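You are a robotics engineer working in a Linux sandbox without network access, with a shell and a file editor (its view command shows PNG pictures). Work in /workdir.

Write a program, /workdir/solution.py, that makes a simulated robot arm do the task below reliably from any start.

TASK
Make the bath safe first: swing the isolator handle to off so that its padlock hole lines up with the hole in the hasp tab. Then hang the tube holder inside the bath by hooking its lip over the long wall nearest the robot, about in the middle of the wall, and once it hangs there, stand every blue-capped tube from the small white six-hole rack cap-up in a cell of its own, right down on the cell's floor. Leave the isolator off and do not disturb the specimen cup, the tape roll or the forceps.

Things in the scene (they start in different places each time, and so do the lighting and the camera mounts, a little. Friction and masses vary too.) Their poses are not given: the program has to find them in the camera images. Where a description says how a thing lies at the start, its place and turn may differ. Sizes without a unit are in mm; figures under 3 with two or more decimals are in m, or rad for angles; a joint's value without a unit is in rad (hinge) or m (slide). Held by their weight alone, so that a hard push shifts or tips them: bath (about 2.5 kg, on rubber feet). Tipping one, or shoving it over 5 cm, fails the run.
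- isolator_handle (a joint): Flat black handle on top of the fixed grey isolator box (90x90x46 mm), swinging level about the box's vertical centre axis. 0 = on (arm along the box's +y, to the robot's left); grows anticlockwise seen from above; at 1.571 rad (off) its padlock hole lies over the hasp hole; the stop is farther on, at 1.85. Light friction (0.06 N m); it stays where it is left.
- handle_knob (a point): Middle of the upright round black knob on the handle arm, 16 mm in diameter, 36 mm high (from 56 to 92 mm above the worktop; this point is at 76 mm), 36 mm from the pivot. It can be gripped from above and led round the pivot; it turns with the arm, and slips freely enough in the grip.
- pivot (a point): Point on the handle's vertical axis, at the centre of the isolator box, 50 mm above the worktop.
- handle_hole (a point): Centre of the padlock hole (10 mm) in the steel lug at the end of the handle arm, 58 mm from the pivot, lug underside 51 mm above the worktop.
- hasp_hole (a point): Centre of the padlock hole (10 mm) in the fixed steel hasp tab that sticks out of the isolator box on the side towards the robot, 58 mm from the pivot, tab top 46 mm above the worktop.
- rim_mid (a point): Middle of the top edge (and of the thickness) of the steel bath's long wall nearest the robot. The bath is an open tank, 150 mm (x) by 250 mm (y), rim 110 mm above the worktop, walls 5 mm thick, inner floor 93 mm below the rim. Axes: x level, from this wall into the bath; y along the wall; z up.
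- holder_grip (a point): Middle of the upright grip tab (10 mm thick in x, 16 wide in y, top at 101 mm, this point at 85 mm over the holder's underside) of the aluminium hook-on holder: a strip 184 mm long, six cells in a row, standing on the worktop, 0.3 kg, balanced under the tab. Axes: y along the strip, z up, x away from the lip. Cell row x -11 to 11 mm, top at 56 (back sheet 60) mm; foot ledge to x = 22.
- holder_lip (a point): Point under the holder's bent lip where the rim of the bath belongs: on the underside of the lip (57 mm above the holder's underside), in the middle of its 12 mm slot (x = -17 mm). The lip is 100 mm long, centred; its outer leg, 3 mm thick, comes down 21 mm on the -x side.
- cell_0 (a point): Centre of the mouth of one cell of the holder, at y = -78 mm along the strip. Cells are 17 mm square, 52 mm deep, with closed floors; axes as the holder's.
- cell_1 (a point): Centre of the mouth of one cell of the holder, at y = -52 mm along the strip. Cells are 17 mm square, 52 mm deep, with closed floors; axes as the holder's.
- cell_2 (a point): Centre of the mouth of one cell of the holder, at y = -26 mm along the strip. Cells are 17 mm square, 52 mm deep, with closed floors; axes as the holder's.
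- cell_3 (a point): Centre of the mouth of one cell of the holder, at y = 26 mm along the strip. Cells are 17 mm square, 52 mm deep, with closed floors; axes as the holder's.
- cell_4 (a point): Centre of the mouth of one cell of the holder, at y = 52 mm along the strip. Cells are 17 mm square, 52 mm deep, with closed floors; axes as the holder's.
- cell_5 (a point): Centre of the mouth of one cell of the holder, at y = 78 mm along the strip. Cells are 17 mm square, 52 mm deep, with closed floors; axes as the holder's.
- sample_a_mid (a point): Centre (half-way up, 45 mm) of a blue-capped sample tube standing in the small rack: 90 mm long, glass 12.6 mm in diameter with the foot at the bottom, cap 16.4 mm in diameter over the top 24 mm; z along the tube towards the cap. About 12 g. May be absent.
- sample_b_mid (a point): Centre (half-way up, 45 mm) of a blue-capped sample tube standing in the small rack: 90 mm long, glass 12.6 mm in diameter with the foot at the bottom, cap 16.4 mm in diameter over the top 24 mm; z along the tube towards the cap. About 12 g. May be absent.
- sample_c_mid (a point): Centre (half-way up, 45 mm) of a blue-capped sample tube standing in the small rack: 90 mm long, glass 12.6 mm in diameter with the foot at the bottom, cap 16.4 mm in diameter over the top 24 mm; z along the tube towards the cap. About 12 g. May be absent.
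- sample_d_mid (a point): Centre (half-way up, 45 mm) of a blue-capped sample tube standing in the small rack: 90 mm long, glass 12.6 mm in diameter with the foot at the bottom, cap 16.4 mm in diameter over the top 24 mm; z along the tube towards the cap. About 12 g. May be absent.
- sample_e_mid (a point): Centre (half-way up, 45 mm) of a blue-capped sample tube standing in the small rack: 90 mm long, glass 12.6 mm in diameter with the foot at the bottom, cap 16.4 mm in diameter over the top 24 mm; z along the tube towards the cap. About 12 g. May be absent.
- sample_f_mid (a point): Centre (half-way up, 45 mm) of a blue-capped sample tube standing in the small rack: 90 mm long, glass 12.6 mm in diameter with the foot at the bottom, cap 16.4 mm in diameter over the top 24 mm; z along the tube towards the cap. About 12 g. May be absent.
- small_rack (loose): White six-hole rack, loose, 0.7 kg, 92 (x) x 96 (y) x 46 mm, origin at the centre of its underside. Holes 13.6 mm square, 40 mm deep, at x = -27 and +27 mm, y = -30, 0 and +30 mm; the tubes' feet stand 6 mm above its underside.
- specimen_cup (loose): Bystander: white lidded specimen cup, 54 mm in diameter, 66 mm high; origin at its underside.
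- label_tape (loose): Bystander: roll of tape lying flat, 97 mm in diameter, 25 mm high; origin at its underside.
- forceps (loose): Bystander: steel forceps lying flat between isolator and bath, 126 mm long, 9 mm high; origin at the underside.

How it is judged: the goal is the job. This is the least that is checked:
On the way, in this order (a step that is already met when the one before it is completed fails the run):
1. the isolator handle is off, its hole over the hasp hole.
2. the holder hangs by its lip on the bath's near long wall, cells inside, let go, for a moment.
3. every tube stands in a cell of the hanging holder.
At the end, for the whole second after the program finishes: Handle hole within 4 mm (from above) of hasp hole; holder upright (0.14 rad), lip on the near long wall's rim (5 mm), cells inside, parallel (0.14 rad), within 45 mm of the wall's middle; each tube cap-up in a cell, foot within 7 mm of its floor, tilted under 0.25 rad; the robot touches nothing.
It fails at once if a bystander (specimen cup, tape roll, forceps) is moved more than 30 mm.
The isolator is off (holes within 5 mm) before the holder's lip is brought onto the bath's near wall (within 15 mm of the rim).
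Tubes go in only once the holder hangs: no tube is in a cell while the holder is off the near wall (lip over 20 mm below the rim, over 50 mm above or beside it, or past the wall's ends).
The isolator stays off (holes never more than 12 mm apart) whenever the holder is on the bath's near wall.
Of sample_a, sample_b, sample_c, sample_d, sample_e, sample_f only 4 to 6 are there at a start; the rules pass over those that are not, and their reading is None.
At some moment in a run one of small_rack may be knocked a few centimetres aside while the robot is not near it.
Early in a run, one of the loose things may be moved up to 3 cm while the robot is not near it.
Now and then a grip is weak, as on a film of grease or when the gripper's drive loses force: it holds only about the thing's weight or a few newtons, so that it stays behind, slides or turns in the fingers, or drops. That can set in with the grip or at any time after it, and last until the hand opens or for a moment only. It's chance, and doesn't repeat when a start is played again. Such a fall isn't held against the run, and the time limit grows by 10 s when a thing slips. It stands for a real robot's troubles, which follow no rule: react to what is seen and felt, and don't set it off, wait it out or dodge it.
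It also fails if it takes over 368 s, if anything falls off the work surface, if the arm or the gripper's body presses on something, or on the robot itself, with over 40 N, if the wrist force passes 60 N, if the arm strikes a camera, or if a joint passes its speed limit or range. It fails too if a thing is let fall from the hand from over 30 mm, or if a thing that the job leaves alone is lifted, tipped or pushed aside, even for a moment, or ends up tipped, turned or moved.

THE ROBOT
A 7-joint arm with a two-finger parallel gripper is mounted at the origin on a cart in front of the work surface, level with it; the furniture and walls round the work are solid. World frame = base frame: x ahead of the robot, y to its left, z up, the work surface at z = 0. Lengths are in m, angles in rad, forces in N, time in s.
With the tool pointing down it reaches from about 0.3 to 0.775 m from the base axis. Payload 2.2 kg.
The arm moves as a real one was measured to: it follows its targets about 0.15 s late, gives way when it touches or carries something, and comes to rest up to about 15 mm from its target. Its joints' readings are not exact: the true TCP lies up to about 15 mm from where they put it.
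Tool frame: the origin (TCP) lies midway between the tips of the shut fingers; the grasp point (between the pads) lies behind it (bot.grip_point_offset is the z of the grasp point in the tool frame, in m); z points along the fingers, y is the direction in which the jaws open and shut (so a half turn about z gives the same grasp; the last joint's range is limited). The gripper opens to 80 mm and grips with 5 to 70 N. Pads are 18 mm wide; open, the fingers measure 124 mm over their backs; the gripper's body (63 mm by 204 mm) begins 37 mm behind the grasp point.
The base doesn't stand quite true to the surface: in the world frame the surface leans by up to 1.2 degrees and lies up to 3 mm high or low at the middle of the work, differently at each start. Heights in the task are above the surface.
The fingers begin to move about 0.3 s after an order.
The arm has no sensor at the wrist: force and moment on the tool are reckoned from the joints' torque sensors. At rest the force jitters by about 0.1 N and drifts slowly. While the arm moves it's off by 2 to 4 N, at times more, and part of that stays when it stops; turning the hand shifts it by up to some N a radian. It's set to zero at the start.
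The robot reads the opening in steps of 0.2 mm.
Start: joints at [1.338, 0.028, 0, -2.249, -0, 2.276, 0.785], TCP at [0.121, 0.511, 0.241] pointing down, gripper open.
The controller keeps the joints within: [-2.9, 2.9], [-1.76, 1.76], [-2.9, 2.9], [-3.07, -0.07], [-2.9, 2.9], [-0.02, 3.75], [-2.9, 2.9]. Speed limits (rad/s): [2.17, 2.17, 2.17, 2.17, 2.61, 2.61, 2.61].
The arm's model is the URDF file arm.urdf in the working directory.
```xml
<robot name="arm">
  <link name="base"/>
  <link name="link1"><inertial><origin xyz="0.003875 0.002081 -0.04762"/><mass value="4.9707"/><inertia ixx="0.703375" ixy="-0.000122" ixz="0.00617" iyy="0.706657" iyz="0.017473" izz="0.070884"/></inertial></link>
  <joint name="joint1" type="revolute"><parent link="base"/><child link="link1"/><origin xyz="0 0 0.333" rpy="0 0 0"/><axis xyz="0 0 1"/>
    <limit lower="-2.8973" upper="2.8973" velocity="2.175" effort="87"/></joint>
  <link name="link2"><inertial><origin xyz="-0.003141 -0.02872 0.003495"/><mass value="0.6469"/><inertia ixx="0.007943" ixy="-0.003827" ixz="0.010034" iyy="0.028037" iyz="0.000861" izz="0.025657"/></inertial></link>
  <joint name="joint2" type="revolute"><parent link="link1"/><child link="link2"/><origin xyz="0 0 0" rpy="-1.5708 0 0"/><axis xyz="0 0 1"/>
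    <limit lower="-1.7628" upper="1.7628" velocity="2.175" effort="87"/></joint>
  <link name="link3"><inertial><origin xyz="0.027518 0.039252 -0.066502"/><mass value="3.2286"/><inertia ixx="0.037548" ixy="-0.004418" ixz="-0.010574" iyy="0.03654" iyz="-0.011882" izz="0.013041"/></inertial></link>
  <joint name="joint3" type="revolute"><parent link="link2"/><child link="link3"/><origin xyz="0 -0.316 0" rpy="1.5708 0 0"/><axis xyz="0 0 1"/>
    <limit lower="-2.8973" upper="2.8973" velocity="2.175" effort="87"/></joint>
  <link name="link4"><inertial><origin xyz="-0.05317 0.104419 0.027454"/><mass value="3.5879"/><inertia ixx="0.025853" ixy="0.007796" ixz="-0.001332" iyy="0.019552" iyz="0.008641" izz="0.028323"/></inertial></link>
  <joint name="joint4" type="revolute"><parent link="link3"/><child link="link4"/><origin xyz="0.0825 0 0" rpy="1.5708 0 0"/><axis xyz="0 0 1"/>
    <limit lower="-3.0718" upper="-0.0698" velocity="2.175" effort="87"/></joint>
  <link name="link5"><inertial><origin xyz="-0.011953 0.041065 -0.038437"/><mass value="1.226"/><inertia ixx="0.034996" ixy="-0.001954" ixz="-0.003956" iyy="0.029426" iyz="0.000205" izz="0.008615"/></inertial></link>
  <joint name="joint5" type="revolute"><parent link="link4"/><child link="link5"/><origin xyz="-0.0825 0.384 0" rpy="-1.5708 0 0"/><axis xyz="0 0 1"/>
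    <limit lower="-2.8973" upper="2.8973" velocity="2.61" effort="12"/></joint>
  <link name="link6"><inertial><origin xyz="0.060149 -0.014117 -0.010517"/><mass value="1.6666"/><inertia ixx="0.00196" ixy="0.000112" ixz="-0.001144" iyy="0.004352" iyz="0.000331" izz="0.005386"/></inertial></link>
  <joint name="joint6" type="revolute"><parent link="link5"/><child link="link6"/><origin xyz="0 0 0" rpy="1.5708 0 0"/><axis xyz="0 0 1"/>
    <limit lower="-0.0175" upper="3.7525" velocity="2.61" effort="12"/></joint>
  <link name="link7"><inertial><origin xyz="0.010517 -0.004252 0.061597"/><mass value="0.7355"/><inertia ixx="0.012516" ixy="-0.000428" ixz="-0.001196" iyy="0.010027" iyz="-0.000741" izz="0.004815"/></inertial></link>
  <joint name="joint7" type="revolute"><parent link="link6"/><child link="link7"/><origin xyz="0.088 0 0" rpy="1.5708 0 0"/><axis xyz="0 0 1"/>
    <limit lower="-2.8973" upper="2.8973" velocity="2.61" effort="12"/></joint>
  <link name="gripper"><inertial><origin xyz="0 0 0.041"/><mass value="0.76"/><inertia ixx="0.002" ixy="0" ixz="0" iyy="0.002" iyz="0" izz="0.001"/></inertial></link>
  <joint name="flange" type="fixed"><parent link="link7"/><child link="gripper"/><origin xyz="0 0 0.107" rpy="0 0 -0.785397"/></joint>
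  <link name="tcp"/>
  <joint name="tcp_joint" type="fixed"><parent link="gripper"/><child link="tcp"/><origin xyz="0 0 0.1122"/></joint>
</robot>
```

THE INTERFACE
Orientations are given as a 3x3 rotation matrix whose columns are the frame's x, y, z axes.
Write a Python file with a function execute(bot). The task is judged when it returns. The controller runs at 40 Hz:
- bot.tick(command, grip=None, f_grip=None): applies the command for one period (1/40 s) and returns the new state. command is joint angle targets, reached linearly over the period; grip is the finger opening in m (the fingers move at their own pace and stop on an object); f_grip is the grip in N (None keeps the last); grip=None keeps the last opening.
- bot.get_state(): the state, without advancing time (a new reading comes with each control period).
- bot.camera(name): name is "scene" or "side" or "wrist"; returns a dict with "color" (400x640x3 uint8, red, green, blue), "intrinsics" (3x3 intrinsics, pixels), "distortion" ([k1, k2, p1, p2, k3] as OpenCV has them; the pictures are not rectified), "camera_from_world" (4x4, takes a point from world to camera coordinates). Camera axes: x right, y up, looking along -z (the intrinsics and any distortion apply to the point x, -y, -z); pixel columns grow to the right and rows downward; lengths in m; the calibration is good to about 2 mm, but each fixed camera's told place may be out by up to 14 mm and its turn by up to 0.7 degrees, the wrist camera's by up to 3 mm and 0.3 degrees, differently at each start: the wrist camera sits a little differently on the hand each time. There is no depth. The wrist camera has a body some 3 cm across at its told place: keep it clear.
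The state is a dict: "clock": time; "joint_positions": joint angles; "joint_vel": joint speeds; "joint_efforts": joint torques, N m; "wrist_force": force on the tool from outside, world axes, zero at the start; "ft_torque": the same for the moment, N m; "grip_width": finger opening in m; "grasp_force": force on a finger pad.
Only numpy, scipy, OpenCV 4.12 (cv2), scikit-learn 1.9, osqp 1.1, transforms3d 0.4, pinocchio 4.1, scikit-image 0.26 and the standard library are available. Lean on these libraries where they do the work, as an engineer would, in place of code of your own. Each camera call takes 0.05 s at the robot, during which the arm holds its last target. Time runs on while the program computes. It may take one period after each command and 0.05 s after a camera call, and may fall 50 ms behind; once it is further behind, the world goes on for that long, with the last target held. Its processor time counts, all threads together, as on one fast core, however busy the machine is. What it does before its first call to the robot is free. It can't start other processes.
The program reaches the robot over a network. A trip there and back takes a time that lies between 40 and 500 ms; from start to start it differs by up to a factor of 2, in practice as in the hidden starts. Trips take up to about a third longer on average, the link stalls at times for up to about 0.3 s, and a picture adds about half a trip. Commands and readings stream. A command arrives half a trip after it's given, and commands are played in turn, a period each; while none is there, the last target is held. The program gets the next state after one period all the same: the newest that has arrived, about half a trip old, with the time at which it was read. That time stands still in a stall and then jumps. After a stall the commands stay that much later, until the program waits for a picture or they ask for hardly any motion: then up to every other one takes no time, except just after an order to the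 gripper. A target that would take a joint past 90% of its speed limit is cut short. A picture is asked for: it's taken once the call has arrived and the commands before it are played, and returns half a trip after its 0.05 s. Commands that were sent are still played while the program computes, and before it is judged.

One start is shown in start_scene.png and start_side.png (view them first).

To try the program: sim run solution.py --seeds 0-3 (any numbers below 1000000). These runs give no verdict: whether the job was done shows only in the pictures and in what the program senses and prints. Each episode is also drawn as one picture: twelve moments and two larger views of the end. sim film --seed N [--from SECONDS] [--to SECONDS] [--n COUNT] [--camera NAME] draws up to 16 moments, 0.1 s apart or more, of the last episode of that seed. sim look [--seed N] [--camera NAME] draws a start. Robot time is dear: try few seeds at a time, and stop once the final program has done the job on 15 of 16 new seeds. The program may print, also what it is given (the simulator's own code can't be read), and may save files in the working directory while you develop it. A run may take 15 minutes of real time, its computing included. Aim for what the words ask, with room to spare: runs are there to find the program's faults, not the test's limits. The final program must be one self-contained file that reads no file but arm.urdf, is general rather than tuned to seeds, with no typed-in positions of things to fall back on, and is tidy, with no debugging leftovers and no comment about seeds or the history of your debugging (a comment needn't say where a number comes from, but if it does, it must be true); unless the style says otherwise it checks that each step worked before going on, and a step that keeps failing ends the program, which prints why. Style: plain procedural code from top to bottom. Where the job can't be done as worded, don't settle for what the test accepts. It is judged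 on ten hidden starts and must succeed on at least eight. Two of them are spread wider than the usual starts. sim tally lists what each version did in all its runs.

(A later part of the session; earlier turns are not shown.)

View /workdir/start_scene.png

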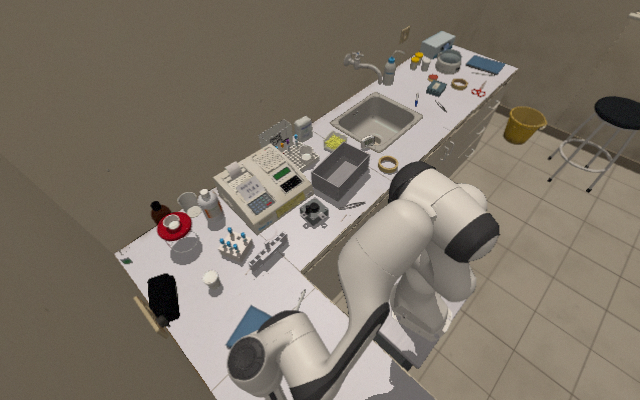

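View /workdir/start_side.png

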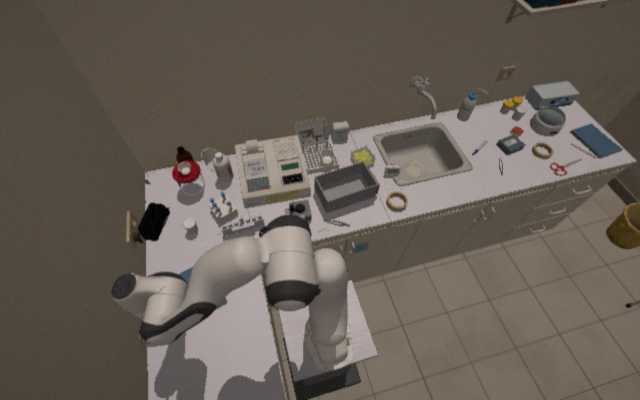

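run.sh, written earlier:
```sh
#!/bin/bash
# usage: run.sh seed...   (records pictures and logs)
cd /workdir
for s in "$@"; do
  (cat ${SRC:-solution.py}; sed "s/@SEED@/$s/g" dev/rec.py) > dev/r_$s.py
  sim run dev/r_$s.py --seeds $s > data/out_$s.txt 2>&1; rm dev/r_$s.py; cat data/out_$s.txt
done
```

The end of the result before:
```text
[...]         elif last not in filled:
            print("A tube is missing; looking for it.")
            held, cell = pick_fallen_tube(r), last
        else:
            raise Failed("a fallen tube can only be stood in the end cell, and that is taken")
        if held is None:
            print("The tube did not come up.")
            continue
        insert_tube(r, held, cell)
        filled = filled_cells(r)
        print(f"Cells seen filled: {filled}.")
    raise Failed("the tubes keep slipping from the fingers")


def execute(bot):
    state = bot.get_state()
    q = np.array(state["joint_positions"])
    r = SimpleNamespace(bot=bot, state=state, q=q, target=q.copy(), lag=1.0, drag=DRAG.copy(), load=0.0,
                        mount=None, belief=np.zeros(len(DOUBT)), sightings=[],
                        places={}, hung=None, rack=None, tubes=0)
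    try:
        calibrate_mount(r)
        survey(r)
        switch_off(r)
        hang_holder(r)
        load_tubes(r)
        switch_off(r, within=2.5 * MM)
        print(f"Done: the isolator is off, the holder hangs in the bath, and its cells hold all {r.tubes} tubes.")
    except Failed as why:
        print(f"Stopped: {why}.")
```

```bash
cd /workdir && cp dev/solution_dbg.py solution.py && PYTHONPATH=dev python3 - <<'E'
from ed import *
rep('Fit the belief to one more sighting, given as mismatch(belief). One that the others contradict counts for little.','Fit the belief to one more sighting, mismatch(belief). One that the others contradict counts for little.')
rep('Take a fallen tube by its cap, the hand slanting. Returns its pose in the tool frame, or None if it did not come.','Take a fallen tube by its cap. Returns its pose in the tool frame, or None if it did not come.')
rep('''    body = apply(pose, np.array([(x, y, z) for x in (-34, 0, 34) for y in range(-105, 106, 15) for z in (-44, -110)]) * MM)
    bath, isolator = (apply(inv(r.places[name]), body) / MM''','''    body = np.array([(x, y, z) for x in (-34, 0, 34) for y in range(-105, 106, 15) for z in (-44, -110)]) * MM
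    bath, isolator = (apply(inv(r.places[name]) @ pose, body) / MM''')
rep('''        local = [apply(inv(frame(*tubes[index], 0, yaw)), (*other, 0)) / MM for i, other in enumerate(tubes) if i != index]
''','''        to_hand = inv(frame(*tubes[index], 0, yaw))
        local = [apply(to_hand, (*other, 0)) / MM for i, other in enumerate(tubes) if i != index]
''')
rep('''    if found.score > 0.7:
        seen = inv(view.camera) @ found.pose
        update_belief(r, lambda belief: apart(np.eye(4), nudged(r.mount, belief[MOUNT]) @ seen), noise_of(found))
''','''    if found.score < 0.7:
        print("The finger pads cannot be made out; going on with the camera's told place.")
        return
    seen = inv(view.camera) @ found.pose
    update_belief(r, lambda belief: apart(np.eye(4), nudged(r.mount, belief[MOUNT]) @ seen), noise_of(found))
''')
save()
E
cp solution.py dev/solution_dbg.py; grep -v DBG dev/solution_dbg.py > solution.py; md5sum solution.py
cat > dev/final.sh <<'E'
#!/bin/bash
cd /workdir
echo "$@" | tr ' ' '\n' | xargs -P 3 -I{} sh -c 'sim run solution.py --seeds {} > data/final_{}.txt 2>&1'
for s in "$@"; do grep -v -e '^1 run' -e 'printed:' data/final_$s.txt | sed 's/peaks (.*): //' | awk '/Cells seen/{sub(/.*filled: /,"");c=c" "$0;next}{if(c){print "    cells"c;c=""}print}'; done
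E
chmod +x dev/final.sh; dev/final.sh 100 101 102 103 104 105
```

```text
0566f6d531a56b5675414f0d525f6a75  solution.py
seed 100: ran (204.7 s, 8.34 s of it while the program computed)
  {'wrist_N': 4.02, 'joint_speed': 0.56}
    The isolator is off, its holes 1.0 mm apart.
    The holder hangs 0 mm from the middle of the wall, leaning 0.13 rad.
    cells [0].
    The tube did not come up.
    cells [0, 1]. [0, 1, 2]. [0, 1, 2, 3].
    The tube did not come up.
    cells [0, 1, 2, 3, 4].
    The isolator is off, its holes 1.1 mm apart.
    Done: the isolator is off, the holder hangs in the bath, and its cells hold all 5 tubes.
seed 100 drawn, picture: /workdir/pics/film_44_100.png
seed 101: ran (180.67 s, 6.97 s of it while the program computed)
  {'wrist_N': 4.44, 'joint_speed': 0.63}
    The isolator is off, its holes 0.7 mm apart.
    The holder hangs 0 mm from the middle of the wall, leaning 0.13 rad.
    cells [0]. [0, 1]. [0, 1, 2]. [0, 1, 2, 3]. [0, 1, 2, 3, 4].
    The isolator is off, its holes 0.8 mm apart.
    Done: the isolator is off, the holder hangs in the bath, and its cells hold all 5 tubes.
seed 101 drawn, picture: /workdir/pics/film_46_101.png
seed 102: ran (170.76 s, 6.37 s of it while the program computed)
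  {'wrist_N': 3.64, 'joint_speed': 0.58}
    The isolator is off, its holes 1.0 mm apart.
    The holder hangs 0 mm from the middle of the wall, leaning 0.15 rad.
    cells [0].
    The tube did not come up.
    cells [0, 1]. [0, 1, 2]. [0, 1, 2, 3].
    The isolator is off, its holes 1.0 mm apart.
    Done: the isolator is off, the holder hangs in the bath, and its cells hold all 4 tubes.
seed 102 drawn, picture: /workdir/pics/film_45_102.png
seed 103: ran (168.86 s, 6.61 s of it while the program computed)
  {'wrist_N': 3.4, 'joint_speed': 0.62}
    The isolator is off, its holes 0.6 mm apart.
    The holder hangs 0 mm from the middle of the wall, leaning 0.13 rad.
    cells [0]. [0, 1]. [0, 1, 2]. [0, 1, 2, 3].
    The isolator is off, its holes 0.5 mm apart.
    Done: the isolator is off, the holder hangs in the bath, and its cells hold all 4 tubes.
seed 103 drawn, picture: /workdir/pics/film_47_103.png
seed 104: ran (208.73 s, 7.32 s of it while the program computed)
  {'wrist_N': 3.89, 'joint_speed': 0.61}
    The isolator is off, its holes 0.9 mm apart.
    The holder hangs 0 mm from the middle of the wall, leaning 0.13 rad.
    cells [0]. [0, 1]. [0, 1, 2]. [0, 1, 2, 3]. [0, 1, 2, 3, 4]. [0, 1, 2, 3, 4, 5].
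    The isolator is off, its holes 0.9 mm apart.
    Done: the isolator is off, the holder hangs in the bath, and its cells hold all 6 tubes.
seed 104 drawn, picture: /workdir/pics/film_48_104.png
seed 105: ran (203.72 s, 7.52 s of it while the program computed)
  {'wrist_N': 4.31, 'joint_speed': 0.59}
    The isolator is off, its holes 0.6 mm apart.
    The holder hangs 0 mm from the middle of the wall, leaning 0.13 rad.
    cells [0]. [0, 1]. [0, 1, 2]. [0, 1, 2, 3]. [0, 1, 2, 3, 4]. [0, 1, 2, 3, 4, 5].
    The isolator is off, its holes 0.6 mm apart.
    Done: the isolator is off, the holder hangs in the bath, and its cells hold all 6 tubes.
seed 105 drawn, picture: /workdir/pics/film_49_105.png
```

```bash
cd /workdir && python3 - <<'E'
s=open('dev/solution_dbg.py').read()
s=s.replace('''        load_tubes(r)
        switch_off(r, within=2.5 * MM)
''','''        tick(r,grip=0.08)
        for pos,yaw,tilt in (((0.03,0.02,0.17),np.pi/2,-0.45),((0.03,-0.03,0.16),np.pi/2,-0.55),((0.0,-0.02,0.16),0.0,-0.3),((0.02,0.0,0.17),0.0,0.0),((0.02,-0.02,0.217),np.pi/2,0)):
            travel(r,on_rim(r)@hand(pos,yaw,tilt),0.24);v=look(r);see_hung(r,v);see_hung(r,v)
            rim=r.places["bath"]@RIM
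            b=fit(v,BATH,r.places["bath"],np.array([.002,.002,.002,.02,.02,.01]),[(HOLDER,r.hung)],reach=3,about=RIM[:3,3])
            h=fit(v,HOLDER,r.hung,np.array([.002,.002,.002,.05,.05,.05]),[(BATH,b.pose)],reach=3,about=LIP)
            print("DBG rel",round(b.score,2),round(h.score,2),apart(b.pose@RIM,h.pose@frame(*LIP))*1e3,"sd",np.sqrt(np.diag(inv(h.information)))[4]*1e3)
''')
open('/tmp/lean.py','w').write(s)
E
SRC=/tmp/lean.py dev/run.sh 102 | tail -32; python3 - <<'E'
import sys; sys.path.insert(0,'/workdir/dev')
from ov import *
for s,t0 in ((41,95),(47,82)):
    log,pics,fits=load(s)
    print(s,[(round(st['clock'],1),round(st['grasp_force'],1),round(st['grip_width']*1e3,1),round(fk(np.array(st['joint_positions']))[2,3]*1e3)) for c,st,k in log[::6] if t0-1.5<st['clock']<t0+2])
E
python3 dev/ov.py 102 "[14,15,16,17,18,19,20]" HOLDER 2
```

View /tmp/a.png

```text
    DBG down [-2.7   0.1  -0.11  2.15 -5.18 -0.32]
    DBG bath 0.78200555 [-0.11  0.37  0.1  -0.48 -1.25 -1.74]
    DBG hung 0.8244694 [  3.22  -0.26   0.17   0.33 142.29   1.87]
    The holder hangs 0 mm from the middle of the wall, leaning 0.14 rad.
    DBG bath 0.8062954 [-0.3  -0.59 -0.09 -1.07 -1.36  2.98]
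    DBG hung 0.6432975 [  3.39   0.02   0.24   0.77 126.98   0.18]
    DBG bath 0.8014549 [ 0.   -0.09 -0.09 -0.87 -1.37  0.25]
    DBG hung 0.64129686 [  3.39   0.07   0.12   0.04 125.35  -0.11]
    DBG rel 0.79 0.64 [  3.51   0.08   0.84   4.59 130.02   0.51] sd 5.108248179766521
    DBG bath 0.79803497 [-0.25 -0.48 -0.08 -0.77 -0.79 -0.22]
    DBG hung 0.62268174 [  3.23   0.44   0.28  -0.54 125.84   2.34]
    DBG bath 0.80181444 [-0.   -0.04 -0.09 -0.73 -0.81  0.03]
    DBG hung 0.6227967 [  3.23   0.5    0.33  -0.7  126.84   2.34]
    DBG rel 0.8 0.62 [  3.07   0.01   0.91   3.64 129.99   4.96] sd 6.4078644549606985
    DBG bath 0.79806 [-0.47  0.96 -0.07  0.   -0.3  -0.92]
    DBG hung 0.6934711 [  3.63   0.07  -0.    -0.54 113.36   0.5 ]
    DBG bath 0.78656656 [-0.01  0.   -0.07  0.03 -0.3  -0.12]
    DBG hung 0.69348675 [  3.64   0.07  -0.    -0.57 113.37   0.63]
    DBG rel 0.81 0.69 [  3.81  -0.45   0.28   6.92 120.68  -3.66] sd 2.130282216449098
    DBG bath 0.901366 [ 0.45 -0.22 -0.01 -0.52  0.93  0.18]
    DBG hung 0.7598094 [  3.54   0.16  -0.18  -1.06 116.41   0.32]
    DBG bath 0.9013912 [ 0.   -0.   -0.02 -0.51  0.92  0.02]
    DBG hung 0.7598034 [  3.54   0.16  -0.18  -1.06 116.4    0.31]
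    DBG rel 0.9 0.74 [  3.55   0.12  -0.15  -0.78 116.33   0.75] sd 2.4019447205711777
    DBG bath 0.81795 [ 0.55  0.45  0.07 -0.2  -1.64 -1.75]
    DBG hung 0.82276136 [  3.26  -0.26   0.14  -0.05 142.66   1.48]
    DBG bath 0.8107996 [ 0.05  0.06  0.09 -0.4  -1.28 -0.53]
    DBG hung 0.81626385 [  3.22  -0.32   0.24   0.97 144.27   2.1 ]
    DBG rel 0.8 0.83 [  3.65  -0.47   0.86   8.96 156.3    0.29] sd 7.1390282063225
    Done: the isolator is off, the holder hangs in the bath, and its cells hold all 4 tubes.
seed 102 drawn, picture: /workdir/pics/film_50_102.png
1 run
41 [(93.6, 0.0, 30.1, 104), (93.8, 0.0, 30.1, 104), (93.9, 0.0, 30.1, 104), (94.1, 0.0, 30.1, 102), (94.2, 0.0, 30.1, 96), (94.4, 0.0, 30.1, 87), (94.5, 0.0, 30.1, 80), (94.7, 0.0, 30.1, 77), (94.8, 0.0, 30.1, 76), (95.0, 0.0, 30.1, 76), (95.1, 0.0, 30.1, 76), (95.3, 0.0, 30.1, 76), (95.4, 0.0, 30.1, 76), (95.6, 0.0, 23.7, 76), (95.7, 25.0, 15.7, 76), (95.9, 18.7, 15.7, 76), (96.0, 0.3, 16.4, 76), (96.2, 0.3, 16.4, 76), (96.2, 0.3, 16.4, 76), (96.5, 0.3, 16.4, 80), (96.6, 0.3, 16.4, 81), (96.8, 0.3, 16.4, 85), (96.9, 0.3, 16.2, 96)]
47 [(80.5, 0.0, 30.1, 105), (80.7, 0.0, 30.1, 105), (80.8, 0.0, 30.1, 105), (81.0, 0.0, 30.1, 102), (81.2, 0.0, 30.1, 95), (81.3, 0.0, 30.1, 87), (81.4, 0.0, 30.1, 80), (81.6, 0.0, 30.1, 77), (81.8, 0.0, 30.1, 77), (81.9, 0.0, 30.1, 77), (82.0, 0.0, 30.1, 77), (82.2, 0.0, 30.1, 77), (82.3, 0.0, 30.1, 77), (82.5, 0.0, 20.0, 77), (82.7, 25.0, 15.7, 77), (82.8, 2.5, 16.2, 77), (83.0, 0.6, 16.2, 77), (83.1, 0.6, 16.2, 77), (83.2, 0.6, 16.2, 80), (83.4, 0.6, 16.2, 89), (83.5, 0.1, 15.7, 100), (83.7, 0.0, 0.7, 112), (83.8, 0.0, 0.5, 120)]
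```

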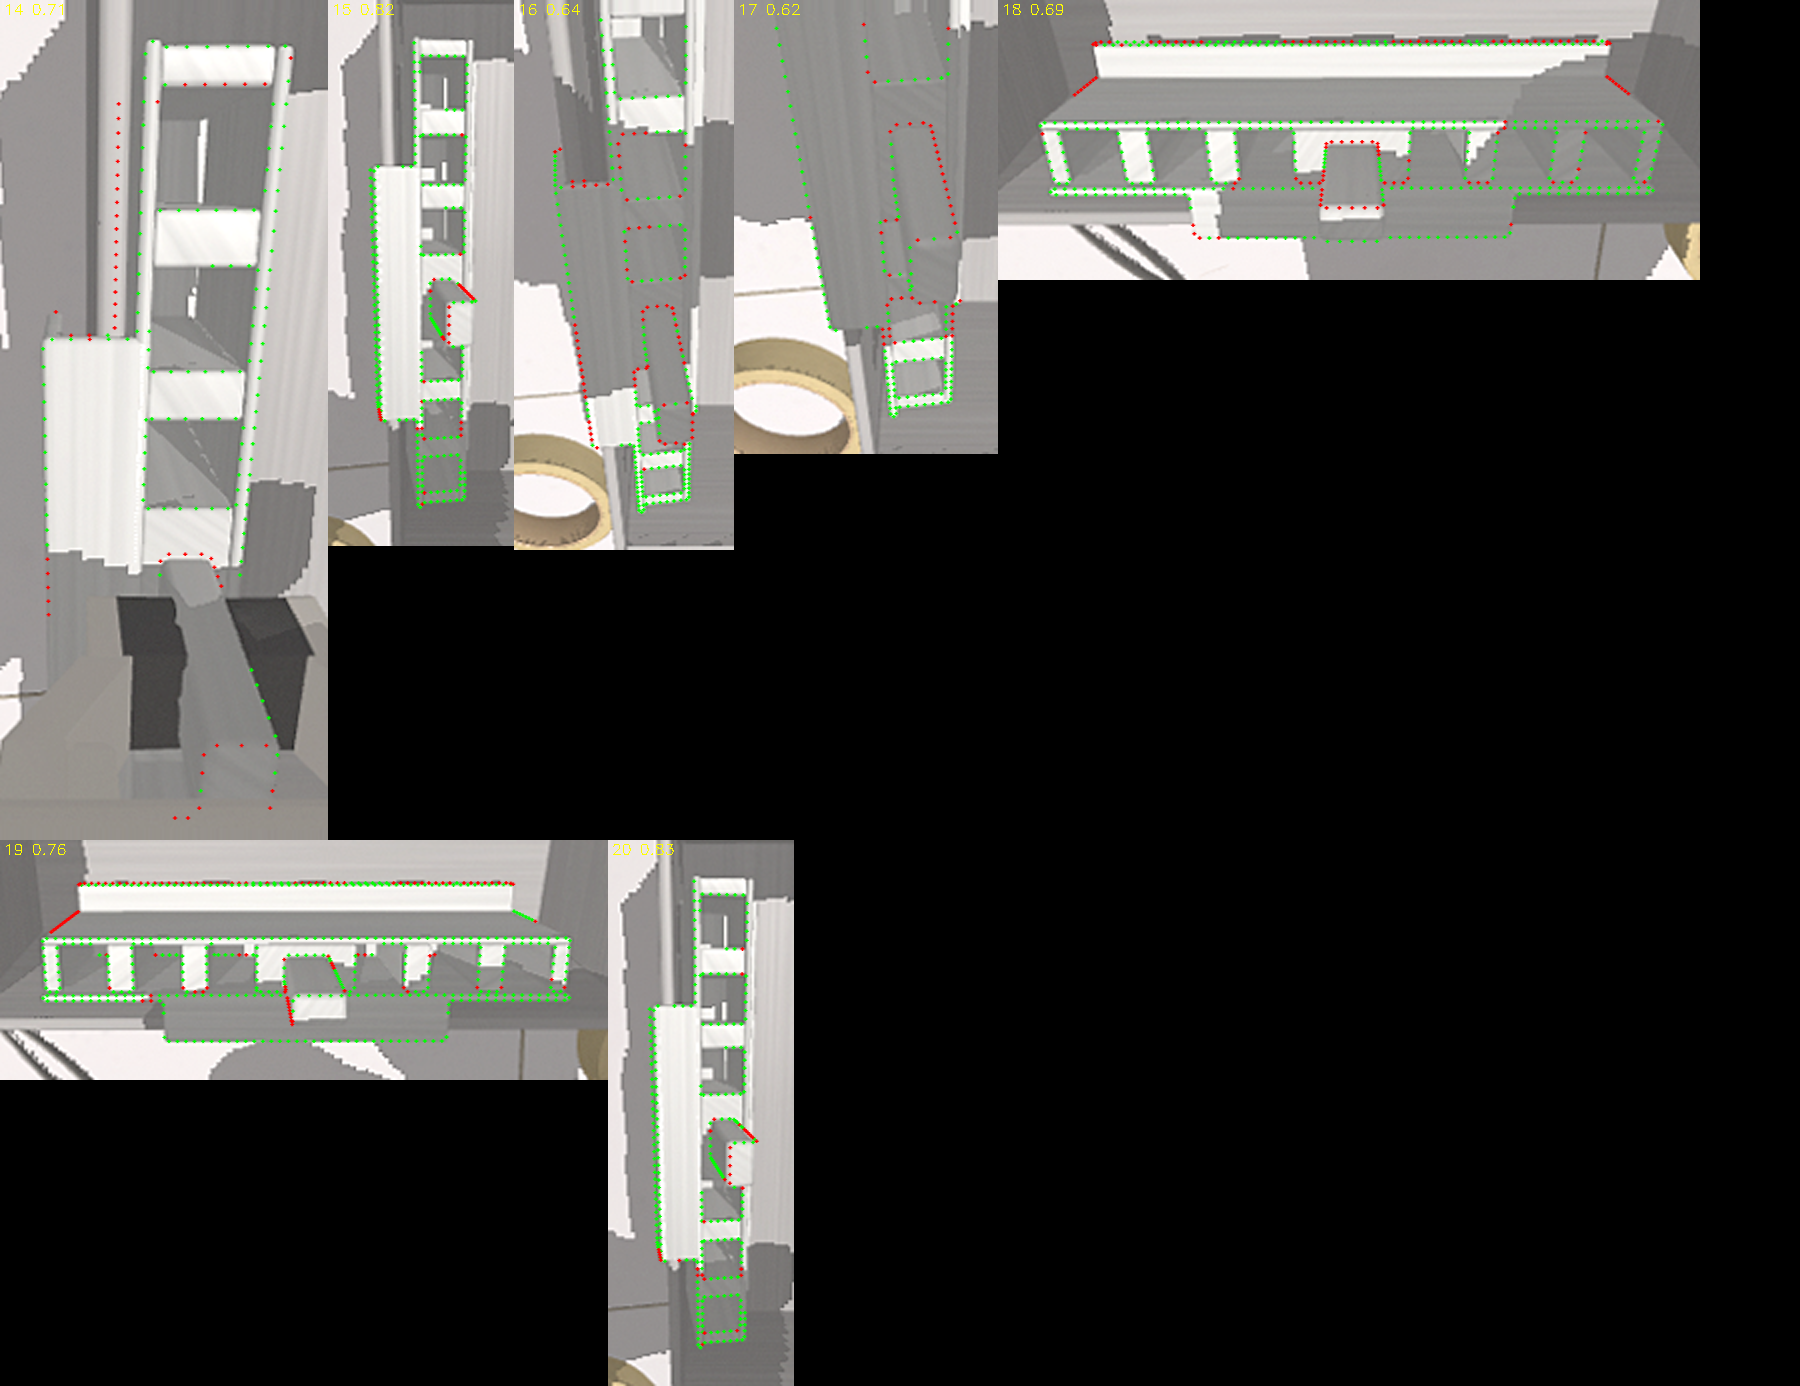

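```bash
cd /workdir && md5sum solution.py && dev/final.sh 106 107 108 109 110 111
```

```text
0566f6d531a56b5675414f0d525f6a75  solution.py
seed 106: ran (178.58 s, 8.13 s of it while the program computed)
  {'wrist_N': 4.33, 'joint_speed': 0.61}
    The isolator is off, its holes 0.4 mm apart.
    The holder hangs 0 mm from the middle of the wall, leaning 0.13 rad.
    The grip feels weak.
    cells [0]. [0, 1].
    The tube did not come up.
    cells [0, 1, 2]. [0, 1, 2, 3].
    The isolator is off, its holes 0.4 mm apart.
    Done: the isolator is off, the holder hangs in the bath, and its cells hold all 4 tubes.
seed 106 drawn, picture: /workdir/pics/film_51_106.png
seed 107: ran (189.32 s, 7.13 s of it while the program computed)
  {'wrist_N': 5.19, 'joint_speed': 0.63}
    The isolator is off, its holes 0.5 mm apart.
    The holder hangs 0 mm from the middle of the wall, leaning 0.13 rad.
    cells [0]. [0, 1]. [0, 1, 2]. [0, 1, 2, 3]. [0, 1, 2, 3, 4].
    The isolator is off, its holes 0.5 mm apart.
    Done: the isolator is off, the holder hangs in the bath, and its cells hold all 5 tubes.
seed 107 drawn, picture: /workdir/pics/film_52_107.png
seed 108: ran (193.17 s, 8.11 s of it while the program computed)
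  {'wrist_N': 4.1, 'joint_speed': 0.59}
    The isolator is off, its holes 1.2 mm apart.
    The holder hangs 0 mm from the middle of the wall, leaning 0.13 rad.
    cells [0].
    The grip feels weak.
    cells [0, 1]. [0, 1, 2]. [0, 1, 2, 3]. [0, 1, 2, 3, 4].
    The isolator is off, its holes 1.2 mm apart.
    Done: the isolator is off, the holder hangs in the bath, and its cells hold all 5 tubes.
seed 108 drawn, picture: /workdir/pics/film_53_108.png
seed 109: ran (166.5 s, 6.77 s of it while the program computed)
  {'wrist_N': 4.55, 'joint_speed': 0.6}
    The isolator is off, its holes 0.6 mm apart.
    The holder hangs 0 mm from the middle of the wall, leaning 0.13 rad.
    cells [0]. [0, 1]. [0, 1, 2]. [0, 1, 2, 3].
    The isolator is off, its holes 0.6 mm apart.
    Done: the isolator is off, the holder hangs in the bath, and its cells hold all 4 tubes.
seed 109 drawn, picture: /workdir/pics/film_54_109.png
seed 110: ran (217.9 s, 7.62 s of it while the program computed)
  {'wrist_N': 4.5, 'joint_speed': 0.61}
    The isolator is off, its holes 0.5 mm apart.
    The holder hangs 0 mm from the middle of the wall, leaning 0.13 rad.
    cells [0]. [0, 1]. [0, 1, 2]. [0, 1, 2, 3]. [0, 1, 2, 3, 4]. [0, 1, 2, 3, 4, 5].
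    The isolator is off, its holes 0.5 mm apart.
    Done: the isolator is off, the holder hangs in the bath, and its cells hold all 6 tubes.
seed 110 drawn, picture: /workdir/pics/film_55_110.png
seed 111: ran (161.74 s, 7.9 s of it while the program computed)
  {'wrist_N': 4.08, 'joint_speed': 0.6}
    The isolator is off, its holes 0.4 mm apart.
    The holder hangs 1 mm from the middle of the wall, leaning 0.13 rad.
    cells [0]. [0, 1]. [0, 1, 2]. [0, 1, 2, 3].
    The isolator is off, its holes 0.4 mm apart.
    Done: the isolator is off, the holder hangs in the bath, and its cells hold all 4 tubes.
seed 111 drawn, picture: /workdir/pics/film_56_111.png
```

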